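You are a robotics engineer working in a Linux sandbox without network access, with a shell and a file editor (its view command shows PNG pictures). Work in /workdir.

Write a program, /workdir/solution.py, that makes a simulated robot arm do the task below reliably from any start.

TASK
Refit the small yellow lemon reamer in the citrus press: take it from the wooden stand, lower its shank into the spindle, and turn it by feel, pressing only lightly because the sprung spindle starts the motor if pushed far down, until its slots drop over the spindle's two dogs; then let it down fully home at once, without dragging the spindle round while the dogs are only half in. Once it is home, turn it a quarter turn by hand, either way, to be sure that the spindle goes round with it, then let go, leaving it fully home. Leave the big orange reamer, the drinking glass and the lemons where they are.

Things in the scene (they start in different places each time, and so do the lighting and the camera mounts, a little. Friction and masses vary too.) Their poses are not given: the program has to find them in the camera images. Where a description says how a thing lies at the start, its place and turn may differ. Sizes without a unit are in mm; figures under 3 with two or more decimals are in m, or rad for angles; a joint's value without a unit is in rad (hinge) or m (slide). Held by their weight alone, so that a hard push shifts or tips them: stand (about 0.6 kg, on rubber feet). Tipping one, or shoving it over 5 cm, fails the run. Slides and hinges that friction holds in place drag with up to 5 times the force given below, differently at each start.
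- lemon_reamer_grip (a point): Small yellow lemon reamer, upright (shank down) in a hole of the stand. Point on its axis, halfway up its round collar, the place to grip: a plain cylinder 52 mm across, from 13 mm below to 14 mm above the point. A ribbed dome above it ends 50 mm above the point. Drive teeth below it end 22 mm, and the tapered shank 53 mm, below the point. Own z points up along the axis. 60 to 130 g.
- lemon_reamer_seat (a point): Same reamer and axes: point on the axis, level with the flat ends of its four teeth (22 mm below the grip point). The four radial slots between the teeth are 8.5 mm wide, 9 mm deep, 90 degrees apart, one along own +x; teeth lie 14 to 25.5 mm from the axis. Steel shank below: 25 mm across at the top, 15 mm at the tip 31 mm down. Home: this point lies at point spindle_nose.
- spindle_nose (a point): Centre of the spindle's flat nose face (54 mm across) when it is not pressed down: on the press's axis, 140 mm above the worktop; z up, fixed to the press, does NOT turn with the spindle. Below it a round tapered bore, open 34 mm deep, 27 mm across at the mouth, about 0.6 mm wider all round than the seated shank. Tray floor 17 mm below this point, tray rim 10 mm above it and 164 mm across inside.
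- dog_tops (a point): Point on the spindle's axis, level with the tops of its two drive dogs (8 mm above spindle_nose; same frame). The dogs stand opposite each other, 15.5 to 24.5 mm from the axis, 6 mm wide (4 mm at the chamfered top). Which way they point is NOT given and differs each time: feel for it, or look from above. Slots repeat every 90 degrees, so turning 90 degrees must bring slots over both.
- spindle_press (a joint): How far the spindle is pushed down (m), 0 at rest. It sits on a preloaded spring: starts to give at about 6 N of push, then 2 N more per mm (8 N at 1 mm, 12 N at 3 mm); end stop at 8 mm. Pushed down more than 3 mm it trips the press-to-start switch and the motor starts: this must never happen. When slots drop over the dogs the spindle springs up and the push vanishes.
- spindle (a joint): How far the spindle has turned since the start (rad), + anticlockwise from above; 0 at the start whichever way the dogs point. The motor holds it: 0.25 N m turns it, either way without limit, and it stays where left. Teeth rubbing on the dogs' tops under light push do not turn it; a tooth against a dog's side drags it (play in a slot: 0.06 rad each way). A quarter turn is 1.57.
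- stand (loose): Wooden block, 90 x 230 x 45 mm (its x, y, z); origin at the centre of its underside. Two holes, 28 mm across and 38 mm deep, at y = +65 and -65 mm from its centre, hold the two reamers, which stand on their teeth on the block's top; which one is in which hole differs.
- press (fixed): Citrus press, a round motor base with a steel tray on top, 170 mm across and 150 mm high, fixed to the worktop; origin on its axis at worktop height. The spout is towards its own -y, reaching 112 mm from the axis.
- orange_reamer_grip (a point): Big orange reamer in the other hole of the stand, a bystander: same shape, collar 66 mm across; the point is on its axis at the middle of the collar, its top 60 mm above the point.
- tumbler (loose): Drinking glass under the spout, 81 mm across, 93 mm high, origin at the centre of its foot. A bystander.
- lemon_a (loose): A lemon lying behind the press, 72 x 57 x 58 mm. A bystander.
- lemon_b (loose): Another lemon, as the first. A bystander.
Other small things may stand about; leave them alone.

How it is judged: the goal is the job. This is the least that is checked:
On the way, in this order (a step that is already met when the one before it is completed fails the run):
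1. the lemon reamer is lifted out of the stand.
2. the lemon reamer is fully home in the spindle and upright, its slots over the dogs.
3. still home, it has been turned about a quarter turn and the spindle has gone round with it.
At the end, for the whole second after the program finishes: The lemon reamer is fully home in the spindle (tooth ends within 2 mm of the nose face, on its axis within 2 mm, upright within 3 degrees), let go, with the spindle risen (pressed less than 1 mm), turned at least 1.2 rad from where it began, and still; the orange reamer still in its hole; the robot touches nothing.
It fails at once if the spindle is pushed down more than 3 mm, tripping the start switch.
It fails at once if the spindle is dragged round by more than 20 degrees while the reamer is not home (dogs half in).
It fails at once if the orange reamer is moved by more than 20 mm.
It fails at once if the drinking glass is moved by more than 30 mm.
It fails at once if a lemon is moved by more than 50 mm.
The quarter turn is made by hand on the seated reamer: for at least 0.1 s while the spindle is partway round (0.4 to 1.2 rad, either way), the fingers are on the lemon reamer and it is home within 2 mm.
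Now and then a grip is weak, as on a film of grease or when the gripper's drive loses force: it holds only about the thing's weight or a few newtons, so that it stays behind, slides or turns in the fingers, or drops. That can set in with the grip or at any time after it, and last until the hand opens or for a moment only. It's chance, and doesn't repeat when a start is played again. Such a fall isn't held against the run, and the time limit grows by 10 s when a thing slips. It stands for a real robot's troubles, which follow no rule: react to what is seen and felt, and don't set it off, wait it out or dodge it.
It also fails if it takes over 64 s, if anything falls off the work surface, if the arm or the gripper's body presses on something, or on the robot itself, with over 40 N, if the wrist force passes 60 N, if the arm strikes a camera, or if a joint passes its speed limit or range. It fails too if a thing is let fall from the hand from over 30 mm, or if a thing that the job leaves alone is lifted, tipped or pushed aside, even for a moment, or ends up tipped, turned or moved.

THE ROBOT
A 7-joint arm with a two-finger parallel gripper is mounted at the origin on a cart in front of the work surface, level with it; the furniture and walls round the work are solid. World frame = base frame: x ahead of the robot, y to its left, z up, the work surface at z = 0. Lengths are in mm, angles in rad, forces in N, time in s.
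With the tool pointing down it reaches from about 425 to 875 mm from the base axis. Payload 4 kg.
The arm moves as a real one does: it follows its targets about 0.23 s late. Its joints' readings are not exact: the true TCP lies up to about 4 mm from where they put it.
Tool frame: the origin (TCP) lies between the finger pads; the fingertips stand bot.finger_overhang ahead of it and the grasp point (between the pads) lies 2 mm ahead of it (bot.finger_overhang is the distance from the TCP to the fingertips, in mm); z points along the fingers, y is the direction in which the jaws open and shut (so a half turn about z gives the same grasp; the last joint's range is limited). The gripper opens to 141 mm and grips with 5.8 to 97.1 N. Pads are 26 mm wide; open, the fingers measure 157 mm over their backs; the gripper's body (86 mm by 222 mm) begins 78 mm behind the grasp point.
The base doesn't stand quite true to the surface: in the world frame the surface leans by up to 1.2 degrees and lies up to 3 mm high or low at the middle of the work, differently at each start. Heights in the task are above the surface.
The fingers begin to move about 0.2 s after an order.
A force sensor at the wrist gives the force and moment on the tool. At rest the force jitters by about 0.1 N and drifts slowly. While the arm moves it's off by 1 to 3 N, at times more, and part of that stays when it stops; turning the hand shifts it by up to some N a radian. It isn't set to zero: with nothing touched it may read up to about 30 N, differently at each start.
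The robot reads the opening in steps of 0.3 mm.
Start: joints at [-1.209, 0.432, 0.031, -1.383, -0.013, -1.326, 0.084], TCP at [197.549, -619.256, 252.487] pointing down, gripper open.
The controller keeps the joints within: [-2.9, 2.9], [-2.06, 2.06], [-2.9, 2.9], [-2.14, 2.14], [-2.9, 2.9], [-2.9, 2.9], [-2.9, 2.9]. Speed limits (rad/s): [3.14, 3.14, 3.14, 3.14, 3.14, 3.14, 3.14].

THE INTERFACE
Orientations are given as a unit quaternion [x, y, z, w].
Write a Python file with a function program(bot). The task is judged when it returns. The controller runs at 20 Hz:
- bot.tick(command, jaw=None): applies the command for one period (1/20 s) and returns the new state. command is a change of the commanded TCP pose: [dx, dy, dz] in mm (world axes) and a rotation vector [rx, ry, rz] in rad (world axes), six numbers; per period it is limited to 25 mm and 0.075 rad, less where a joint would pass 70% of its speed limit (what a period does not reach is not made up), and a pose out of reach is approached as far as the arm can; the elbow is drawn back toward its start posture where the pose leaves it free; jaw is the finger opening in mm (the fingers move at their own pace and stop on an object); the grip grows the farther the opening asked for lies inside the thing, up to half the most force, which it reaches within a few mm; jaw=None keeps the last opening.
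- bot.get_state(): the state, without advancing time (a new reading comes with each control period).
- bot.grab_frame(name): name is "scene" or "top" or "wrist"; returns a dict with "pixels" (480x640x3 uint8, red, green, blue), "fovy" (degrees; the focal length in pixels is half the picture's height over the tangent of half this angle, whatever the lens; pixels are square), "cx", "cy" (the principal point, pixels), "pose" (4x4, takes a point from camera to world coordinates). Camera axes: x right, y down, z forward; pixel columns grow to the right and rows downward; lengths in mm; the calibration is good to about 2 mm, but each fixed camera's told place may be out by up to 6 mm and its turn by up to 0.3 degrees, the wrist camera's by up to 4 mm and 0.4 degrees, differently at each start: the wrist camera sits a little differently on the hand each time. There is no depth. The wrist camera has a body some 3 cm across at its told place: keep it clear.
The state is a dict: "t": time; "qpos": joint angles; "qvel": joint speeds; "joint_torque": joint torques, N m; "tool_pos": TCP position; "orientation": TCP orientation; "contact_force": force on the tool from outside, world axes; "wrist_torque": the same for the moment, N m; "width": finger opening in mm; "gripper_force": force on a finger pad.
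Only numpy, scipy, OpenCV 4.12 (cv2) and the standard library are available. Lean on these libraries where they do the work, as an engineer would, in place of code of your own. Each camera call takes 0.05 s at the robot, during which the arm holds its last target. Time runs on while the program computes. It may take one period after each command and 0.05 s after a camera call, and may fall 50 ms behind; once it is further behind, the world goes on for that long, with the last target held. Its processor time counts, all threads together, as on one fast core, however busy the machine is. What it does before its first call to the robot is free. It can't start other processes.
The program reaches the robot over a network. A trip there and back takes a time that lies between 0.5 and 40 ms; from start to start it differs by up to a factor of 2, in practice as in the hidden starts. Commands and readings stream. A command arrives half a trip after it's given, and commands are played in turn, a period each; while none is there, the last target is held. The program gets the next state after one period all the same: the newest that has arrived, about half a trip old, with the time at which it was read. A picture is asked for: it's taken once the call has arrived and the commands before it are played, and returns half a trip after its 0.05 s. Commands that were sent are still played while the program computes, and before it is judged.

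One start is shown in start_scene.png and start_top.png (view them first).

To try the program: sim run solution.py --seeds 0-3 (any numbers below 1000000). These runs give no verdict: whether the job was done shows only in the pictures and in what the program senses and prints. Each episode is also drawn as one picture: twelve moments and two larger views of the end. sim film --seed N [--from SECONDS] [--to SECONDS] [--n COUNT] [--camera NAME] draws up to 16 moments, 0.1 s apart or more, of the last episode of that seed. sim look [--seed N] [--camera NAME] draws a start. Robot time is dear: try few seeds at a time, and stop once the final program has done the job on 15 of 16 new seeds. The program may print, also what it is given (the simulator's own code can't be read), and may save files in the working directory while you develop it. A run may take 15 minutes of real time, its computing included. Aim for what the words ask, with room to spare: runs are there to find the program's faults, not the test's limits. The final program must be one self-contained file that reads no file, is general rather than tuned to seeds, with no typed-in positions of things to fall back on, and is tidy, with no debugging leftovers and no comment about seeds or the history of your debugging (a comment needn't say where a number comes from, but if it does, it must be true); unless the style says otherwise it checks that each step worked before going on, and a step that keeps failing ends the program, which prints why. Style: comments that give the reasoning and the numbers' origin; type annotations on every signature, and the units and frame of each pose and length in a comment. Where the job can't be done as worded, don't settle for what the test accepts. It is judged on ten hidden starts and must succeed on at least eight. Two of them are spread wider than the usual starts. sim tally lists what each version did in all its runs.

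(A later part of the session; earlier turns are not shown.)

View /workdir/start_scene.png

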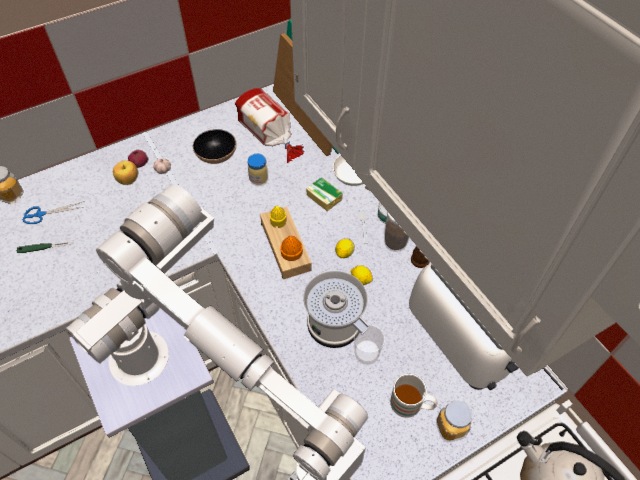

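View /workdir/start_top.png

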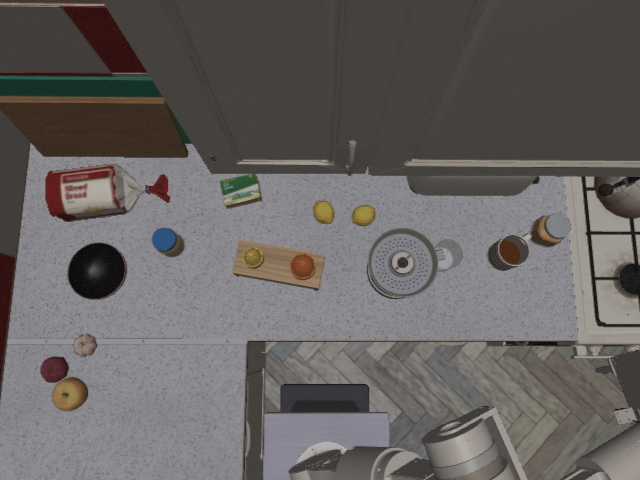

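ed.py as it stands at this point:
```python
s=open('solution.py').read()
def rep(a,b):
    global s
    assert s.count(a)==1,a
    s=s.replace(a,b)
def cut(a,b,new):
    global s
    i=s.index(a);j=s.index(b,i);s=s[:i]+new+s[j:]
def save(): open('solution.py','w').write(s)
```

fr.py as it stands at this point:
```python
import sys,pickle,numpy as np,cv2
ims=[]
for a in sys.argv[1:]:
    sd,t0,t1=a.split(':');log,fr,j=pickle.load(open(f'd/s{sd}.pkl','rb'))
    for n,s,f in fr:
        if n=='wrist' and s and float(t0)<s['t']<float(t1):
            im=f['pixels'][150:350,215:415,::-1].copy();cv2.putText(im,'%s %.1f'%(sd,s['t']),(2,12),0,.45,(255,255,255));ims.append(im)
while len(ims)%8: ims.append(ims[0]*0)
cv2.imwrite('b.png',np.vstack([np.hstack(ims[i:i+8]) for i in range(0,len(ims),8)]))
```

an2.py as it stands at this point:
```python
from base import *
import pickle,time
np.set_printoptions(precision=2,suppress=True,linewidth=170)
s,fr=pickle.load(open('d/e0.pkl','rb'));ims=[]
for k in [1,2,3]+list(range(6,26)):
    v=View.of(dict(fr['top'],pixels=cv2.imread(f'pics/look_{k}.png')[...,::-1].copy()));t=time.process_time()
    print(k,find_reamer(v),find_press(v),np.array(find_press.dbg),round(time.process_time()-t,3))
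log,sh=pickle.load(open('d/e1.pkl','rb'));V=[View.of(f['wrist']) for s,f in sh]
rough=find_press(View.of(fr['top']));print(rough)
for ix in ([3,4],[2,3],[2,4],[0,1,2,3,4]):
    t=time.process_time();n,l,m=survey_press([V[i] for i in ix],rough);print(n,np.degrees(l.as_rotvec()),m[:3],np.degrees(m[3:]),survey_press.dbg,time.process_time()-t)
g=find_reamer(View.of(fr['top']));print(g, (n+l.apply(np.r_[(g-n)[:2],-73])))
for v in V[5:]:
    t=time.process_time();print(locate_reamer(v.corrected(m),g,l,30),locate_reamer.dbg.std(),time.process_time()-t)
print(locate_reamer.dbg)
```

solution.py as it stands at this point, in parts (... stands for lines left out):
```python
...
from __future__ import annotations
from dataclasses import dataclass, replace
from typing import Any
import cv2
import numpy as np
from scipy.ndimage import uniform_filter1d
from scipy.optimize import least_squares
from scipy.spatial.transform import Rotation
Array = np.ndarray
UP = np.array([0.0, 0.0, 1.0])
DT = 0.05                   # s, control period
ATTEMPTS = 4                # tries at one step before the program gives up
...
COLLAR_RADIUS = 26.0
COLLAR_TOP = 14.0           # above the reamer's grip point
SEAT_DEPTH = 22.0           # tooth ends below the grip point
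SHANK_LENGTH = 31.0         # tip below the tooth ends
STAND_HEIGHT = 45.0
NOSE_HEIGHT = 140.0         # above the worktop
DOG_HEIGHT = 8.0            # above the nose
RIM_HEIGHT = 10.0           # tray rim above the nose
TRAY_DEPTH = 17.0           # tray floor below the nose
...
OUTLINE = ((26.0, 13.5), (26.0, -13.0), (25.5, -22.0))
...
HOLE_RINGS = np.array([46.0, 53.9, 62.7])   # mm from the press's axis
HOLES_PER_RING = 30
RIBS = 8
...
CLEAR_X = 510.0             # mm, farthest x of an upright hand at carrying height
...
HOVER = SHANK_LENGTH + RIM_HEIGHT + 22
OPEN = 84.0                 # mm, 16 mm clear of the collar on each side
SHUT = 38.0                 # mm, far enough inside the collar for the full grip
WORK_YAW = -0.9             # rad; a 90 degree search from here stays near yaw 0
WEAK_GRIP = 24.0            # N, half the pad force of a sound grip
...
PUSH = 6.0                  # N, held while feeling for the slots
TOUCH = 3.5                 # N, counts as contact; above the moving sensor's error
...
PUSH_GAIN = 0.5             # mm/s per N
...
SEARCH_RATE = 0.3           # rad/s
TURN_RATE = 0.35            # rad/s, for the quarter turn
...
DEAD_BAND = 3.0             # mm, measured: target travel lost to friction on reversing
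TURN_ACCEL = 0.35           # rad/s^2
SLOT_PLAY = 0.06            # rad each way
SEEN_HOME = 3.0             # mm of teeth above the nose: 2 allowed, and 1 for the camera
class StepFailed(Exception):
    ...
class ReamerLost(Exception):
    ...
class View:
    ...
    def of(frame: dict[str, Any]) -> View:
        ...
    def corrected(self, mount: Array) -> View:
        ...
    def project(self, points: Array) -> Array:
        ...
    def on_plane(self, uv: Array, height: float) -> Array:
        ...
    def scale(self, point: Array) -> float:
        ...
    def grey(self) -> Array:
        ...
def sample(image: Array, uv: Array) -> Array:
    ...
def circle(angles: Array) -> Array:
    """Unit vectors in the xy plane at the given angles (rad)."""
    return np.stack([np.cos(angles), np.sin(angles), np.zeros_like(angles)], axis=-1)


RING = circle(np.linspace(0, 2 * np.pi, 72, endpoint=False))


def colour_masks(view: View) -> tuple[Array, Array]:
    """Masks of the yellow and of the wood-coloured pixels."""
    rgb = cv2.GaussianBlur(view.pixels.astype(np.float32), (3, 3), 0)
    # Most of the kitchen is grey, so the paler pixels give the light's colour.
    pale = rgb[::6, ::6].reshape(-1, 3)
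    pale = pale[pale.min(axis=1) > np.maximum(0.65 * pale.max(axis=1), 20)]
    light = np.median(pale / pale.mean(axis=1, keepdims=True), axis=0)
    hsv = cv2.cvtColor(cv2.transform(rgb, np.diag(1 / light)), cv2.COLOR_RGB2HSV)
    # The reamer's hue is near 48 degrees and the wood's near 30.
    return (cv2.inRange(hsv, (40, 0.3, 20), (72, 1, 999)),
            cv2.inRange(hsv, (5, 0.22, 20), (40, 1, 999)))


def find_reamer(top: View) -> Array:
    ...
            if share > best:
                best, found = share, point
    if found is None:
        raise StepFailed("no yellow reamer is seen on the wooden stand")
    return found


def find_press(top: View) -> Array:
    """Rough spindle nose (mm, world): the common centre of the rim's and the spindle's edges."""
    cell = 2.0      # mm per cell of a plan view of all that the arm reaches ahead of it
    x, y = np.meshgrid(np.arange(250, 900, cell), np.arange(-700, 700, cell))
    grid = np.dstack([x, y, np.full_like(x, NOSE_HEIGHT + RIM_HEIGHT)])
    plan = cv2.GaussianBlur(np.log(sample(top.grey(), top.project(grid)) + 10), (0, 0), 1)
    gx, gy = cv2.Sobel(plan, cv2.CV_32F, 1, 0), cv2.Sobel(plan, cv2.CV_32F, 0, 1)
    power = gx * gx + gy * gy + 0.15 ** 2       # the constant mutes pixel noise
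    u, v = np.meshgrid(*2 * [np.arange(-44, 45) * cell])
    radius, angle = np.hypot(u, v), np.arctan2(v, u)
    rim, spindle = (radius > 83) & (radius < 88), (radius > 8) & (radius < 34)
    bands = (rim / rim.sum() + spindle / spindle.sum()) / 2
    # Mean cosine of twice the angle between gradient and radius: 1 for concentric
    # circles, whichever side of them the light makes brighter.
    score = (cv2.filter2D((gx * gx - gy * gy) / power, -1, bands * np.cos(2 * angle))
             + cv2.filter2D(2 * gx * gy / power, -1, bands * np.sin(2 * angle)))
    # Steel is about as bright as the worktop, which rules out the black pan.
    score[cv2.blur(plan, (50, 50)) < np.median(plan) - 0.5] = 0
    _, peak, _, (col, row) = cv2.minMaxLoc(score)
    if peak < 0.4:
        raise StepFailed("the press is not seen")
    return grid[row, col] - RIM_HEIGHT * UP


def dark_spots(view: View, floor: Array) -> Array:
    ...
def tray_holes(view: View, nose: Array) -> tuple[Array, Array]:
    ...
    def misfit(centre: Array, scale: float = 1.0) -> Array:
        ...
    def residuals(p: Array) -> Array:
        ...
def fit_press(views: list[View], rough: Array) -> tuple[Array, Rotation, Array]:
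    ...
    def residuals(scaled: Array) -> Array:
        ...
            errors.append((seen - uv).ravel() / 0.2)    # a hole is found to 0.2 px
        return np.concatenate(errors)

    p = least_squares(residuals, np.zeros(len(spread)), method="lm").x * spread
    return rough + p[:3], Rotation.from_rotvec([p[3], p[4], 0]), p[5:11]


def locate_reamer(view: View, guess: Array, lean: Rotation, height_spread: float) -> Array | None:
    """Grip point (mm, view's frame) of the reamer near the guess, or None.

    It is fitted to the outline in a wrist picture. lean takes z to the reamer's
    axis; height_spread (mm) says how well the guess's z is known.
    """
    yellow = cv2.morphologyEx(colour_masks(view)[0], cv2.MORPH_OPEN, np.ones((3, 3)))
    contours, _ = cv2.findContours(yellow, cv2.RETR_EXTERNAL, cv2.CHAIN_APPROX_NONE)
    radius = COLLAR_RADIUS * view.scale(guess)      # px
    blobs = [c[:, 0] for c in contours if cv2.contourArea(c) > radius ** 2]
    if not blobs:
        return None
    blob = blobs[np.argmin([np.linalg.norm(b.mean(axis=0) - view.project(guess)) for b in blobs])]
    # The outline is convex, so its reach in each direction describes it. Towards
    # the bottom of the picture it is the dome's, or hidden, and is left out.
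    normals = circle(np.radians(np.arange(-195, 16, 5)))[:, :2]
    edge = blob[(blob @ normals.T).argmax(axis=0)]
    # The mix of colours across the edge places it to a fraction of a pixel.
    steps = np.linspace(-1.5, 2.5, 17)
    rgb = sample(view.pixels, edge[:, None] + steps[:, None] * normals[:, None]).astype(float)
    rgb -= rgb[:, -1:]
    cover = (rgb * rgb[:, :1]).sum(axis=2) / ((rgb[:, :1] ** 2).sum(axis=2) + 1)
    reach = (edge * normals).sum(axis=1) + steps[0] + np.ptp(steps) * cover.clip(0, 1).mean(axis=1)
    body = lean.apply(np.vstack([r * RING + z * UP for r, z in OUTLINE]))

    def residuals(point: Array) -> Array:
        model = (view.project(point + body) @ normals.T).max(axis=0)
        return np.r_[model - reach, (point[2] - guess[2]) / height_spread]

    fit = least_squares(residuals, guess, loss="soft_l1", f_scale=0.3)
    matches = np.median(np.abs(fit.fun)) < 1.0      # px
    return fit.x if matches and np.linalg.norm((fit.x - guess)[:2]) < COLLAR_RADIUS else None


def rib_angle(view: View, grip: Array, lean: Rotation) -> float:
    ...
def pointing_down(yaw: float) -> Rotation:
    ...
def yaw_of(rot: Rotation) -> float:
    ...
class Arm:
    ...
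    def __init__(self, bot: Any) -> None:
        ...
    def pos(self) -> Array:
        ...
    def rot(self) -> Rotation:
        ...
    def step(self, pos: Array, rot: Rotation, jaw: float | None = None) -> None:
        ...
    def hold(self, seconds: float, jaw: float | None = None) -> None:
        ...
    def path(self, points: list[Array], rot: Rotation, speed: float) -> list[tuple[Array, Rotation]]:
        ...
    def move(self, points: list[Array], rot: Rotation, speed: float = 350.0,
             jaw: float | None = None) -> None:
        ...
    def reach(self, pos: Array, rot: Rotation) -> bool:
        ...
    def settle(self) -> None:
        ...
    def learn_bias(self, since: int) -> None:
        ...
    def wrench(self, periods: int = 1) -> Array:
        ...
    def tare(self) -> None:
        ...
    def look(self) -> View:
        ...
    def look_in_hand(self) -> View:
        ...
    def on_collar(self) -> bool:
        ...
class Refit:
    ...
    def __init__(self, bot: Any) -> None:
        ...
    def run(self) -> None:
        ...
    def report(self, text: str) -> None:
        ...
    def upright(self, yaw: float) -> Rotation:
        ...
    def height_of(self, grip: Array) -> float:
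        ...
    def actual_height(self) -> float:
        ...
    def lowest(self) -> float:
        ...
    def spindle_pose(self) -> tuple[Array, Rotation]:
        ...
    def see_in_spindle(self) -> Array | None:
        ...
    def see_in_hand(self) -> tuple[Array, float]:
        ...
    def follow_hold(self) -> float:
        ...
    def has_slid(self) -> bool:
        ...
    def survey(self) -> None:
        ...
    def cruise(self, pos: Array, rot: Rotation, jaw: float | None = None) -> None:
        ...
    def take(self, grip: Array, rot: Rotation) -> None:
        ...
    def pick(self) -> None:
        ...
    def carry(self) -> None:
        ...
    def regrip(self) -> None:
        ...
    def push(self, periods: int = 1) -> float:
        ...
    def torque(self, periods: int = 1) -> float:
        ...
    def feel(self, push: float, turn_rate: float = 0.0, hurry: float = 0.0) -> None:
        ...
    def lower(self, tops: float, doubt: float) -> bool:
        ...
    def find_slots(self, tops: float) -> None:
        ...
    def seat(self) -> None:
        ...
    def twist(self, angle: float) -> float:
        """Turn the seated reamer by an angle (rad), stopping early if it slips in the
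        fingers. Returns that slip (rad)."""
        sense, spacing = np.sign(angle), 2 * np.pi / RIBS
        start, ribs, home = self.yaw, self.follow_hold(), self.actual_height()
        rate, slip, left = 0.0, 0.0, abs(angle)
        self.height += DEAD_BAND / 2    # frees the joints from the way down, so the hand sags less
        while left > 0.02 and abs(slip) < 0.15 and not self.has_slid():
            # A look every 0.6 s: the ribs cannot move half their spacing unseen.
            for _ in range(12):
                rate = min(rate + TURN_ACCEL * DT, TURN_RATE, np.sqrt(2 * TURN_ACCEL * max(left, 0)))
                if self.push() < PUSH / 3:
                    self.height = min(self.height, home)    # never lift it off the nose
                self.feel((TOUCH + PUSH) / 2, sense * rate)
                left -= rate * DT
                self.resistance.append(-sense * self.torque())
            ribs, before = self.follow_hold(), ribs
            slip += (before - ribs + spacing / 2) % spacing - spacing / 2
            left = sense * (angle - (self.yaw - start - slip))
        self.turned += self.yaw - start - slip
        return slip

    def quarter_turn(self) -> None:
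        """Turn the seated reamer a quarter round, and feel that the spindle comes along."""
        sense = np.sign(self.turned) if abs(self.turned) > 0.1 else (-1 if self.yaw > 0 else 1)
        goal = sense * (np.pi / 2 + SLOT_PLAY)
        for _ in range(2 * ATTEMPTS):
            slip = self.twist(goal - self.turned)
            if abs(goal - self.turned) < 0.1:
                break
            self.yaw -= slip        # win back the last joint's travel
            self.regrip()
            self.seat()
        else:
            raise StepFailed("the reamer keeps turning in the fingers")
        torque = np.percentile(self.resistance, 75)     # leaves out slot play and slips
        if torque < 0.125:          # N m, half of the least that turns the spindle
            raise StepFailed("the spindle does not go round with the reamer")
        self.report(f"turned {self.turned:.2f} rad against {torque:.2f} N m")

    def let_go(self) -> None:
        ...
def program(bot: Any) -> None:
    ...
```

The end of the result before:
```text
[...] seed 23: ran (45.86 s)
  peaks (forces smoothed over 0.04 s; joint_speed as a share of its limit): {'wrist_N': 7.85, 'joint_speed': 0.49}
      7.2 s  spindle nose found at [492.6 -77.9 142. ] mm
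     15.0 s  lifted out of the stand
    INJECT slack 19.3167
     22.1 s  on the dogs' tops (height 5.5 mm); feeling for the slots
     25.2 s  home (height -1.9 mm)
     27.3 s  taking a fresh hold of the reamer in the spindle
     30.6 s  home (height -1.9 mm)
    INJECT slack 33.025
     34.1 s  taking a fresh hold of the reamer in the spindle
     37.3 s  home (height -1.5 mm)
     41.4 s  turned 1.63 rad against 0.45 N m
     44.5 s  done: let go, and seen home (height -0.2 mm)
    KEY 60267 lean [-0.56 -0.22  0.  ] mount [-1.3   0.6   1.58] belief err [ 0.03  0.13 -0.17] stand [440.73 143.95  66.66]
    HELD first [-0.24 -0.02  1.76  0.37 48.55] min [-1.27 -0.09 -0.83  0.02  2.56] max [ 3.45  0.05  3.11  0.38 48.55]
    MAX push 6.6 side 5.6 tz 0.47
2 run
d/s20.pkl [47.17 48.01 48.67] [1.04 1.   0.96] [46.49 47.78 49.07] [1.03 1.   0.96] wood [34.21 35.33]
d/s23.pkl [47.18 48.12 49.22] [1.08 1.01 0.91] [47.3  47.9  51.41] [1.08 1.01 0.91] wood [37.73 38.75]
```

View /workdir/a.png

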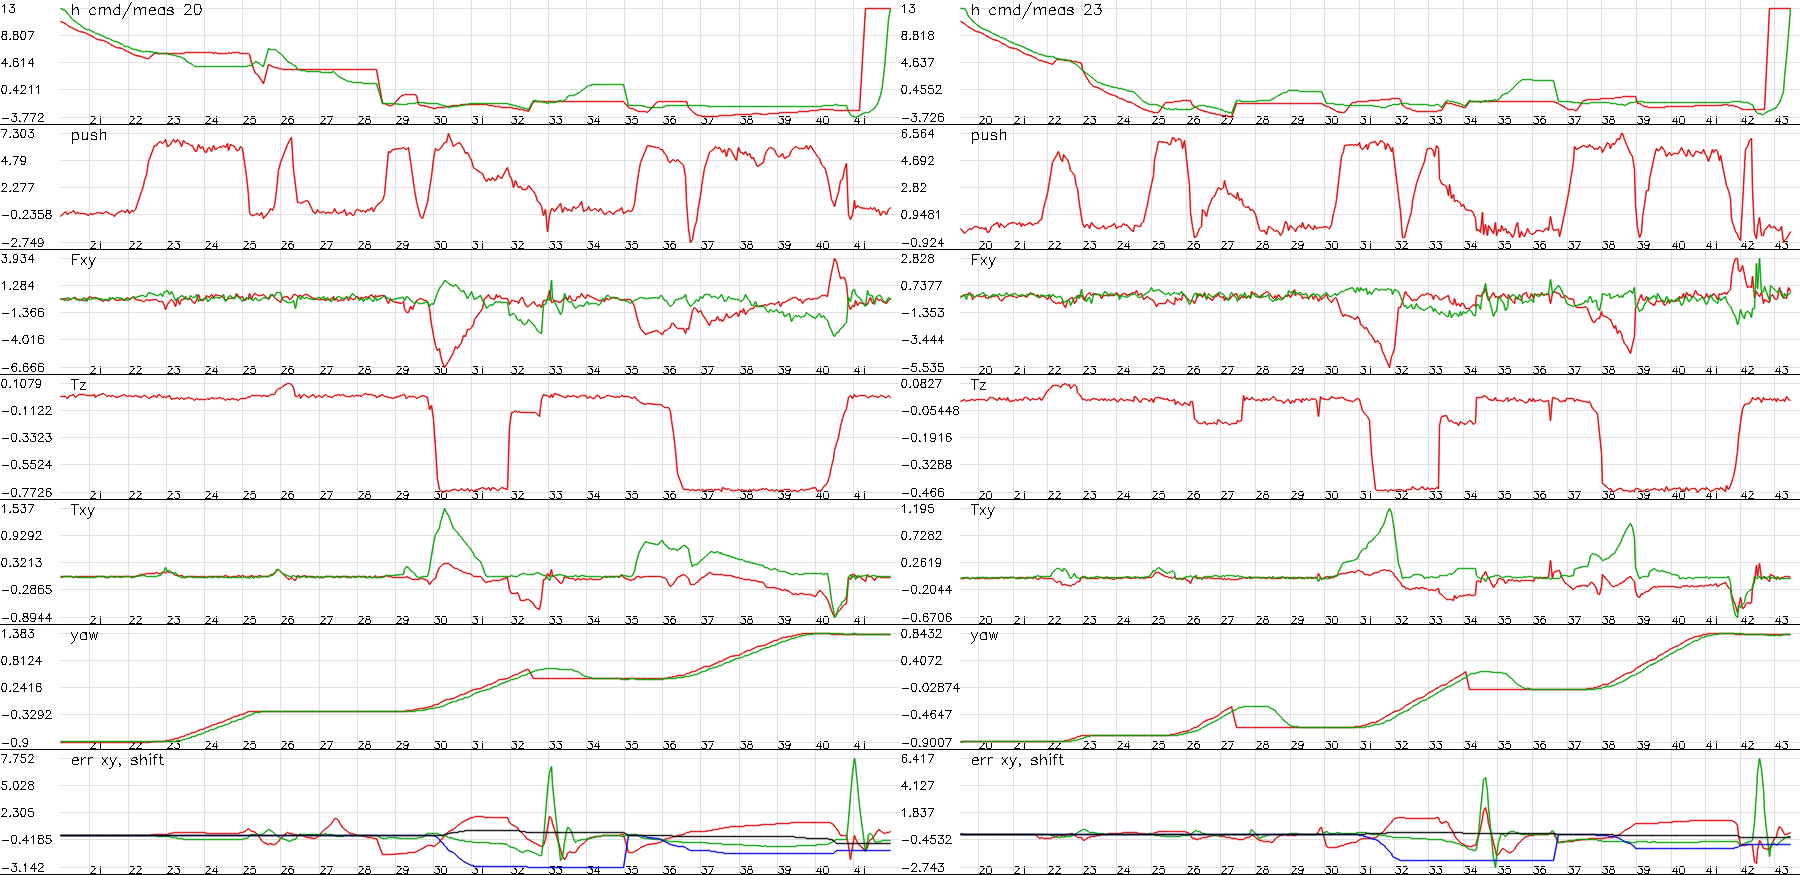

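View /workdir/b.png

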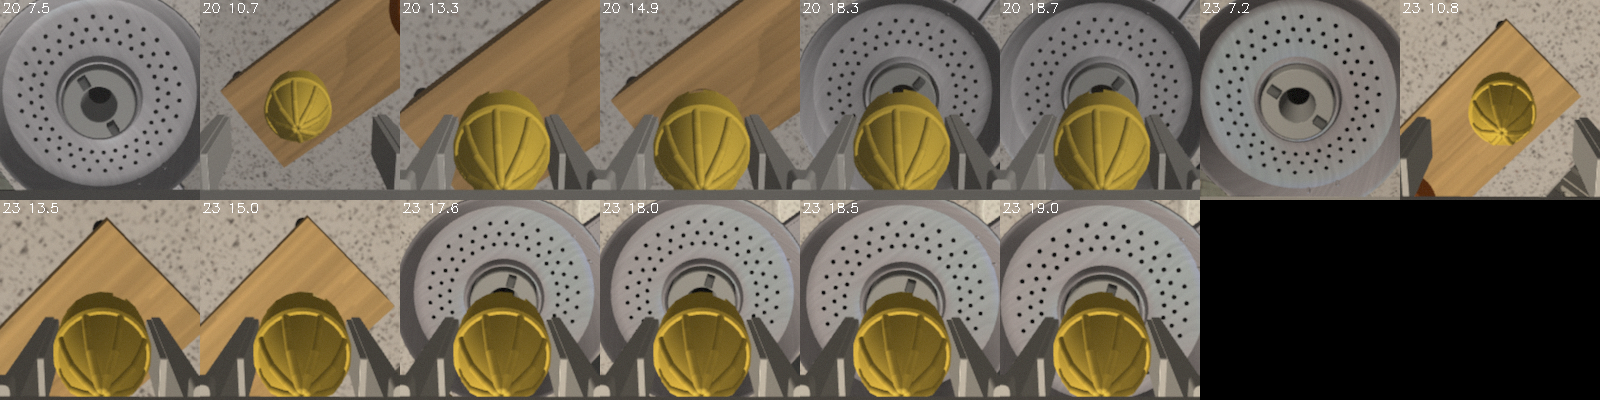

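```bash
cd /workdir; cp solution.py old.py; python3 - <<'E'
from ed import *
cut('def colour_masks','def find_press','''def hues(view: View) -> tuple[Array, Array]:
    """Each pixel's hue (degrees), and a mask of those coloured orange to yellow.

    The reamer's hue is about 47 and the wood's about 34. Both shift with the
    light, so they are only ever compared with each other.
    """
    rgb = cv2.GaussianBlur(view.pixels.astype(np.float32), (3, 3), 0)
    # Most of the kitchen is grey, so the paler pixels give the light's colour.
    pale = rgb[::6, ::6].reshape(-1, 3)
    pale = pale[pale.min(axis=1) > np.maximum(0.65 * pale.max(axis=1), 20)]
    light = np.median(pale / pale.mean(axis=1, keepdims=True), axis=0)
    hsv = cv2.cvtColor(cv2.transform(rgb, np.diag(1 / light)), cv2.COLOR_RGB2HSV)
    return hsv[..., 0], cv2.inRange(hsv, (10, 0.25, 20), (72, 1, 999)) > 0


def find_reamer(top: View) -> Array:
    """Rough grip point (mm, world): a yellow disc that, unlike a lemon, has wood all round it."""
    hue, coloured = hues(top)
    level = STAND_HEIGHT + SEAT_DEPTH
    radius = np.hypot(*np.mgrid[-25:26, -25:26]) / top.scale(top.on_plane(top.centre, level))

    def mean_over(shape: Array) -> tuple[Array, Array]:
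        """With the shape on each pixel: its coloured share, and that share's mean hue."""
        share = cv2.filter2D(coloured.astype(np.float32), -1, shape / shape.sum())
        # The clip makes the orange reamer count as wood.
        total = cv2.filter2D(hue.clip(30, 55) * coloured, -1, shape / shape.sum())
        return share, total / np.maximum(share, 0.01)

    # The ring (mm) lies between the collar and the stand's edges.
    disc_share, disc_hue = mean_over(radius < COLLAR_RADIUS)
    ring_share, ring_hue = mean_over((radius > 30) & (radius < 40))
    score = (disc_hue - ring_hue) * (disc_share > 0.8) * (ring_share > 0.8)
    _, peak, _, uv = cv2.minMaxLoc(score)
    if peak < 4:        # degrees
        raise StepFailed("no yellow reamer is seen on the wooden stand")
    return top.on_plane(np.array(uv), level)


''')
cut('def locate_reamer','    """Grip point (mm, view','''def yellow_outline(view: View, guess: Array) -> Array | None:
    """Pixels round the yellow blob at a guessed grip point (mm, view's frame), or None."""
    hue, coloured = hues(view)
    middle, radius = view.project(guess), COLLAR_RADIUS * view.scale(guess)     # px
    rows, cols = np.nonzero(coloured)
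    shades, distance = hue[rows, cols], np.hypot(cols - middle[0], rows - middle[1]) / radius
    if np.count_nonzero(distance < 0.6) < 0.5 * radius ** 2:
        return None
    own = np.percentile(shades[distance < 0.6], 70)
    # Split halfway to the wood's hue, if there is wood behind the reamer.
    wood = shades[(distance < 2) & (shades < own - 4)]
    split = (own + np.median(wood)) / 2 if len(wood) > radius ** 2 else own - 8
    yellow = cv2.morphologyEx((coloured & (hue > split)).astype(np.uint8), cv2.MORPH_OPEN, None)
    contours, _ = cv2.findContours(yellow, cv2.RETR_EXTERNAL, cv2.CHAIN_APPROX_NONE)
    return next((c[:, 0] for c in contours if cv2.pointPolygonTest(c, middle, False) > 0), None)


def locate_reamer(view: View, guess: Array, lean: Rotation, height_spread: float) -> Array | None:
''')
cut('''    yellow = cv2.morphologyEx(colour_masks''','''    # The outline is convex''','''    blob = yellow_outline(view, guess)
    if blob is None:
        return None
''')
rep("self.turned += self.yaw - start - slip","self.turned += yaw_of(self.arm.rot) - start - slip")
rep('''            self.yaw -= slip        # win back the last joint's travel
''','''            self.yaw -= slip        # win back the last joint's travel
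            goal += sense * SLOT_PLAY       # the play must be taken up again
''')
save()
E
for s in $(seq 24 43); do sim look --seed $s --camera top >/dev/null; done
cat > an3.py <<'E'
import solution as S,old as O,pickle,numpy as np,cv2,glob,time
from dataclasses import replace
from scipy.spatial.transform import Rotation as R
cv2.setNumThreads(1)
np.set_printoptions(precision=2,suppress=True,linewidth=220)
s,fr=pickle.load(open('d/e0.pkl','rb'));mm=cv2.minMaxLoc;L=[]
def spy(a):
    r=mm(a);b=a.copy();cv2.circle(b,r[3],18,0,-1);L.extend([r[1],b.max()]);return r
cv2.minMaxLoc=spy
for k in [1,2,3]+list(range(6,46)):
    v=S.View.of(dict(fr['top'],pixels=cv2.imread(f'pics/look_{k}.png')[...,::-1].copy()));L.clear()
    try: o=O.find_reamer(v)
    except Exception: o=np.zeros(3)
    a=S.find_reamer(v);print(k,a[:2],(a-o)[:2],S.find_press(v)[:2],np.array(L))
for fn in sorted(glob.glob('d/s*.pkl'))[1:]:
    log,fr,j=pickle.load(open(fn,'rb'));lean=R.from_rotvec(j['lean']);d=[];rib=[];tt=[]
    for n,s,f in fr[4:]:
        if n!='wrist':continue
        v=S.View.of(f).corrected(j['mount']);g=s['tool_pos'] if s['gripper_force']>1 else j['stand'] if s['tool_pos'][1]>0 else j['nose']+[0,0,22]
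        t=time.process_time();a=S.locate_reamer(v,g,lean,30);tt.append(time.process_time()-t);b=O.locate_reamer(v,g,lean,30)
        if a is None or b is None: print('  none',fn,s['t'],a,b);continue
        d.append(a-b)
        if s['t']>26: rib.append((S.rib_angle(v,a,lean)-np.arctan2(v.rot[1,0],v.rot[0,0]))%(np.pi/4))
    print(fn,abs(np.array(d)).max(0),round(max(tt),3),np.array(rib))
E
OMP_NUM_THREADS=1 python3 an3.py
```

```text
1 [217.64 655.91] [-241.32  463.24] [ 472. -144.] [8.23 7.54 0.78 0.33]
2 [517.22  45.27] [ 0.25 -1.16] [ 552. -238.] [13.51  6.12  0.66  0.29]
3 [476.48  37.5 ] [0.02 0.23] [ 460. -258.] [14.89  5.37  0.76  0.36]
6 [443.18 311.95] [-0.08 -0.51] [522. -82.] [15.61  6.92  0.75  0.27]
7 [433.36 195.7 ] [-1.19 -1.1 ] [ 512. -154.] [12.06  7.45  0.72  0.3 ]
8 [537.57 200.89] [0.19 0.88] [ 536. -176.] [16.24  5.66  0.69  0.32]
9 [481.25 222.24] [0.9  0.05] [ 526. -118.] [15.52  6.07  0.75  0.32]
10 [420.67 283.35] [-1.07  0.64] [466. -36.] [15.05  8.66  0.78  0.3 ]
11 [460.82 320.26] [1.07 0.08] [546. -64.] [17.54  6.42  0.72  0.36]
12 [425.81 213.1 ] [-0.68 -0.76] [ 510. -218.] [9.5  6.54 0.71 0.31]
13 [478.69 234.83] [0.22 0.06] [ 450. -182.] [14.51  6.04  0.66  0.27]
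14 [524.66 233.68] [ 0.28 -0.88] [510. -80.] [16.17  5.85  0.69  0.31]
15 [471.28 118.29] [-0.65 -1.32] [484. -80.] [14.1   6.23  0.78  0.29]
16 [453.55 150.8 ] [0.41 1.15] [ 530. -154.] [9.6  6.34 0.74 0.34]
17 [550.46 214.  ] [-0.71 -1.11] [ 542. -154.] [13.6   7.11  0.71  0.28]
18 [471.01 280.16] [-0.78 -0.78] [500. -96.] [13.11  6.63  0.74  0.35]
19 [418.33 205.36] [-1.09 -1.26] [ 474. -206.] [12.06  8.92  0.73  0.32]
20 [498.92 319.32] [0.22 0.72] [514. -82.] [7.75 6.06 0.75 0.34]
21 [481.32 179.18] [0.69 0.78] [ 512. -160.] [15.47  7.4   0.71  0.33]
22 [514.27 319.96] [1.   1.05] [522. -70.] [13.43  5.42  0.64  0.25]
23 [478.52 341.3 ] [1.05 0.14] [506. -84.] [16.71  6.71  0.73  0.32]
24 [460.78 340.5 ] [-0.95  0.18] [486. -92.] [11.99  7.04  0.71  0.35]
25 [471.18 178.95] [-0.03  0.69] [514. -46.] [10.61  5.64  0.68  0.27]
26 [461.14 133.28] [ 1.02 -0.59] [ 460. -188.] [12.35  5.91  0.73  0.3 ]
27 [579.07 171.16] [0.79 0.54] [ 546. -148.] [15.85  7.37  0.65  0.27]
28 [489.01 133.75] [-0.29  0.89] [ 530. -206.] [14.39  5.88  0.74  0.29]
29 [478.61 285.51] [ 0.38 -0.02] [ 512. -162.] [13.11  6.56  0.71  0.32]
30 [470.96 308.02] [-1.2  -1.26] [482.  50.] [13.31  5.33  0.8   0.27]
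31 [511.99 118.89] [ 0.48 -0.1 ] [ 484. -188.] [14.56  7.27  0.74  0.3 ]
32 [465.97 262.27] [0.05 0.71] [ 448. -176.] [11.1   5.79  0.75  0.35]
33 [440.84 218.56] [ 0.54 -0.75] [ 454. -120.] [9.67 7.04 0.74 0.31]
34 [511.9  187.51] [-1.17 -0.56] [ 500. -210.] [14.28  5.56  0.72  0.28]
35 [458.36 279.7 ] [0.11 1.13] [490. -78.] [15.43  5.1   0.79  0.33]
36 [563.49 147.79] [-0.29 -1.07] [ 524. -104.] [11.79  7.95  0.76  0.28]
37 [215.28 653.24] [-263.84  383.87] [ 488. -176.] [7.56 0.03 0.73 0.31]
38 [471.14 201.71] [-1.02  0.78] [ 444. -222.] [12.12  7.38  0.69  0.37]
39 [471.15 194.12] [ 0.29 -0.41] [478. -40.] [11.67  6.1   0.78  0.31]
40 [493.92 253.07] [-0.33 -0.67] [ 538. -200.] [13.43  6.97  0.72  0.32]
41 [524.75 162.35] [ 0.97 -0.52] [ 526. -208.] [14.77  6.68  0.7   0.33]
42 [418.44 152.64] [-1.06  0.13] [ 494. -114.] [13.88  6.64  0.75  0.35]
43 [461.05 186.29] [ 0.28 -1.2 ] [482. -42.] [12.65  5.81  0.8   0.29]
44 [430.8  220.79] [-1.09 -1.17] [422. -72.] [12.89  6.55  0.76  0.3 ]
45 [473.56 267.59] [ 0.57 -0.83] [ 480. -170.] [13.77  7.9   0.74  0.34]
d/s1.pkl [0.46 0.4  1.44] 0.015 [0.69 0.69 0.7  0.69 0.69 0.69 0.72 0.73 0.73 0.73 0.73 0.73 0.73 0.73 0.74]
  none d/s10.pkl 19.0583 None None
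  none d/s10.pkl 19.7417 None None
  none d/s10.pkl 23.125 None None
d/s10.pkl [0.07 0.13 0.75] 0.016 []
  none d/s11.pkl 17.8417 None None
  none d/s11.pkl 18.525 None None
  none d/s11.pkl 22.0083 None None
d/s11.pkl [0.09 0.17 0.77] 0.021 []
  none d/s12.pkl 29.275 None [ 495.11 -106.1   163.03]
  none d/s12.pkl 32.0583 None [ 494.33 -105.22  163.18]
  none d/s12.pkl 33.4417 None [ 494.08 -104.24  163.01]
d/s12.pkl [0.28 0.17 1.25] 0.009 [0.06 0.06 0.08 0.09 0.09 0.09 0.09 0.09 0.09 0.09 0.09 0.09 0.18]
  none d/s13.pkl 22.95 None None
  none d/s13.pkl 23.6417 [459.39 -86.15 167.89] None
  none d/s13.pkl 26.3333 None None
d/s13.pkl [0.08 0.11 0.39] 0.012 []
d/s2.pkl [0.28 0.39 0.79] 0.01 [0.52 0.52 0.52 0.52 0.52 0.51 0.52 0.52 0.52]
d/s20.pkl [0.09 0.15 0.49] 0.009 [0.19 0.25 0.26 0.26 0.26 0.26 0.25 0.25 0.24 0.05 0.74 0.18 0.17 0.17 0.18 0.17 0.17 0.17 0.17 0.17 0.17 0.17]
d/s23.pkl [0.32 0.47 0.69] 0.008 [0.25 0.05 0.75 0.29 0.3  0.3  0.3  0.29 0.29 0.28 0.23 0.02 0.72 0.2  0.2  0.2  0.2  0.2  0.2  0.2  0.2  0.2  0.2  0.2 ]
  none d/s6.pkl 17.2917 None None
  none d/s6.pkl 17.975 None None
  none d/s6.pkl 21.3583 None None
d/s6.pkl [0.02 0.03 0.07] 0.018 []
  none d/s7.pkl 17.675 None None
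  none d/s7.pkl 18.3667 None None
  none d/s7.pkl 21.6167 None None
d/s7.pkl [0.02 0.06 0.27] 0.017 []
  none d/s8.pkl 17.9417 None None
  none d/s8.pkl 18.6333 None None
  none d/s8.pkl 21.825 None None
d/s8.pkl [0.25 0.29 1.62] 0.016 []
  none d/s9.pkl 18.8583 None None
  none d/s9.pkl 19.5417 None None
  none d/s9.pkl 22.975 None None
d/s9.pkl [0.35 0.13 1.43] 0.015 []
```

```bash
cd /workdir; python3 - <<'E'
from ed import *
rep('''def hues(view: View) -> tuple[Array, Array]:
    """Each pixel's hue (degrees), and a mask of those coloured orange to yellow.''','''def colours(view: View) -> tuple[Array, Array, Array]:
    """Each pixel's hue (degrees) and saturation, and a mask of those coloured orange to yellow.''')
rep("return hsv[..., 0], cv2","return hsv[..., 0], hsv[..., 1], cv2")
rep('''    hue, coloured = hues(top)
    level = STAND_HEIGHT + SEAT_DEPTH
    radius = np.hypot(*np.mgrid[-25:26, -25:26]) / top.scale(top.on_plane(top.centre, level))
''','''    hue, _, coloured = colours(top)
    level = STAND_HEIGHT + SEAT_DEPTH
    scale = top.scale(top.on_plane(top.centre, level))
    # Only patches about as large as the stand's top, 90 x 230 mm, count; fruit is smaller.
    _, labels, stats, _ = cv2.connectedComponentsWithStats(coloured.astype(np.uint8))
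    coloured &= (stats[:, cv2.CC_STAT_AREA] > 0.6 * 90 * 230 * scale ** 2)[labels]
    radius = np.hypot(*np.mgrid[-25:26, -25:26]) / scale    # mm from a kernel's centre
''')
rep("    hue, coloured = hues(view)\n","    hue, saturation, coloured = colours(view)\n")
cut('''    if np.count_nonzero(distance < 0.6)''','''    contours, _''','''    core = distance < 0.6
    if core.sum() < 0.5 * radius ** 2:
        return None
    own = np.percentile(shades[core], 70)
    # Split halfway to the wood's hue, if there is wood behind the reamer, and
    # halfway to grey, as steel takes on a tint.
    wood = shades[(distance < 2) & (shades < own - 4)]
    split = (own + np.median(wood)) / 2 if len(wood) > radius ** 2 else own - 8
    yellow = coloured & (hue > split) & (saturation > np.median(saturation[rows, cols][core]) / 2)
    yellow = cv2.morphologyEx(yellow.astype(np.uint8), cv2.MORPH_OPEN, None)
''')
save()
E
OMP_NUM_THREADS=1 python3 an3.py | grep -v "None None" | cut -c1-110; python3 fr.py 12:17:40 13:22:24 11:17:19
```

View /workdir/b.png

```text
1 [458.51 193.81] [-0.45  1.14] [ 472. -144.] [7.54 1.7  0.78 0.33]
2 [517.22  45.27] [ 0.25 -1.16] [ 552. -238.] [13.51  0.8   0.66  0.29]
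3 [476.48  37.5 ] [0.02 0.23] [ 460. -258.] [14.89  0.64  0.76  0.36]
6 [443.18 311.95] [-0.08 -0.51] [522. -82.] [15.61  0.4   0.75  0.27]
7 [433.36 195.7 ] [-1.19 -1.1 ] [ 512. -154.] [12.06  1.21  0.72  0.3 ]
8 [537.57 200.89] [0.19 0.88] [ 536. -176.] [16.24  0.41  0.69  0.32]
9 [481.25 222.24] [0.9  0.05] [ 526. -118.] [15.52  0.54  0.75  0.32]
10 [420.67 283.35] [-1.07  0.64] [466. -36.] [15.05  0.01  0.78  0.3 ]
11 [460.82 320.26] [1.07 0.08] [546. -64.] [17.54  0.34  0.72  0.36]
12 [425.81 213.1 ] [-0.68 -0.76] [ 510. -218.] [9.5  1.23 0.71 0.31]
13 [478.69 234.83] [0.22 0.06] [ 450. -182.] [14.51  0.44  0.66  0.27]
14 [524.66 233.68] [ 0.28 -0.88] [510. -80.] [16.17  0.5   0.69  0.31]
15 [471.28 118.29] [-0.65 -1.32] [484. -80.] [14.1   0.78  0.78  0.29]
16 [453.55 150.8 ] [0.41 1.15] [ 530. -154.] [9.6  1.61 0.74 0.34]
17 [550.46 214.  ] [-0.71 -1.11] [ 542. -154.] [13.6   0.74  0.71  0.28]
18 [471.01 280.16] [-0.78 -0.78] [500. -96.] [13.11  1.05  0.74  0.35]
19 [418.33 205.36] [-1.09 -1.26] [ 474. -206.] [12.06  0.41  0.73  0.32]
20 [498.92 319.32] [0.22 0.72] [514. -82.] [7.75 2.16 0.75 0.34]
21 [481.32 179.18] [0.69 0.78] [ 512. -160.] [15.47  0.17  0.71  0.33]
22 [514.27 319.96] [1.   1.05] [522. -70.] [13.43  0.69  0.64  0.25]
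23 [478.52 341.3 ] [1.05 0.14] [506. -84.] [16.71  0.28  0.73  0.32]
24 [460.78 340.5 ] [-0.95  0.18] [486. -92.] [11.99  1.02  0.71  0.35]
25 [471.18 178.95] [-0.03  0.69] [514. -46.] [10.61  1.47  0.68  0.27]
26 [461.14 133.28] [ 1.02 -0.59] [ 460. -188.] [12.35  1.31  0.73  0.3 ]
27 [579.07 171.16] [0.79 0.54] [ 546. -148.] [15.85  0.2   0.65  0.27]
28 [489.01 133.75] [-0.29  0.89] [ 530. -206.] [14.39  0.87  0.74  0.29]
29 [478.61 285.51] [ 0.38 -0.02] [ 512. -162.] [13.11  0.91  0.71  0.32]
30 [470.96 308.02] [-1.2  -1.26] [482.  50.] [13.31  0.96  0.8   0.27]
31 [511.99 118.89] [ 0.48 -0.1 ] [ 484. -188.] [14.56  0.58  0.74  0.3 ]
32 [465.97 262.27] [0.05 0.71] [ 448. -176.] [11.1   0.89  0.75  0.35]
33 [440.84 218.56] [ 0.54 -0.75] [ 454. -120.] [9.67 1.72 0.74 0.31]
34 [511.9  187.51] [-1.17 -0.56] [ 500. -210.] [14.28  0.93  0.72  0.28]
35 [458.36 279.7 ] [0.11 1.13] [490. -78.] [15.43  0.66  0.79  0.33]
36 [563.49 147.79] [-0.29 -1.07] [ 524. -104.] [11.79  0.76  0.76  0.28]
Traceback (most recent call last):
  File "/workdir/an3.py", line 14, in <module>
    a=S.find_reamer(v);print(k,a[:2],(a-o)[:2],S.find_press(v)[:2],np.array(L))
  File "/workdir/solution.py", line 188, in find_reamer
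    raise StepFailed("no yellow reamer is seen on the wooden stand")
solution.StepFailed: no yellow reamer is seen on the wooden stand
```

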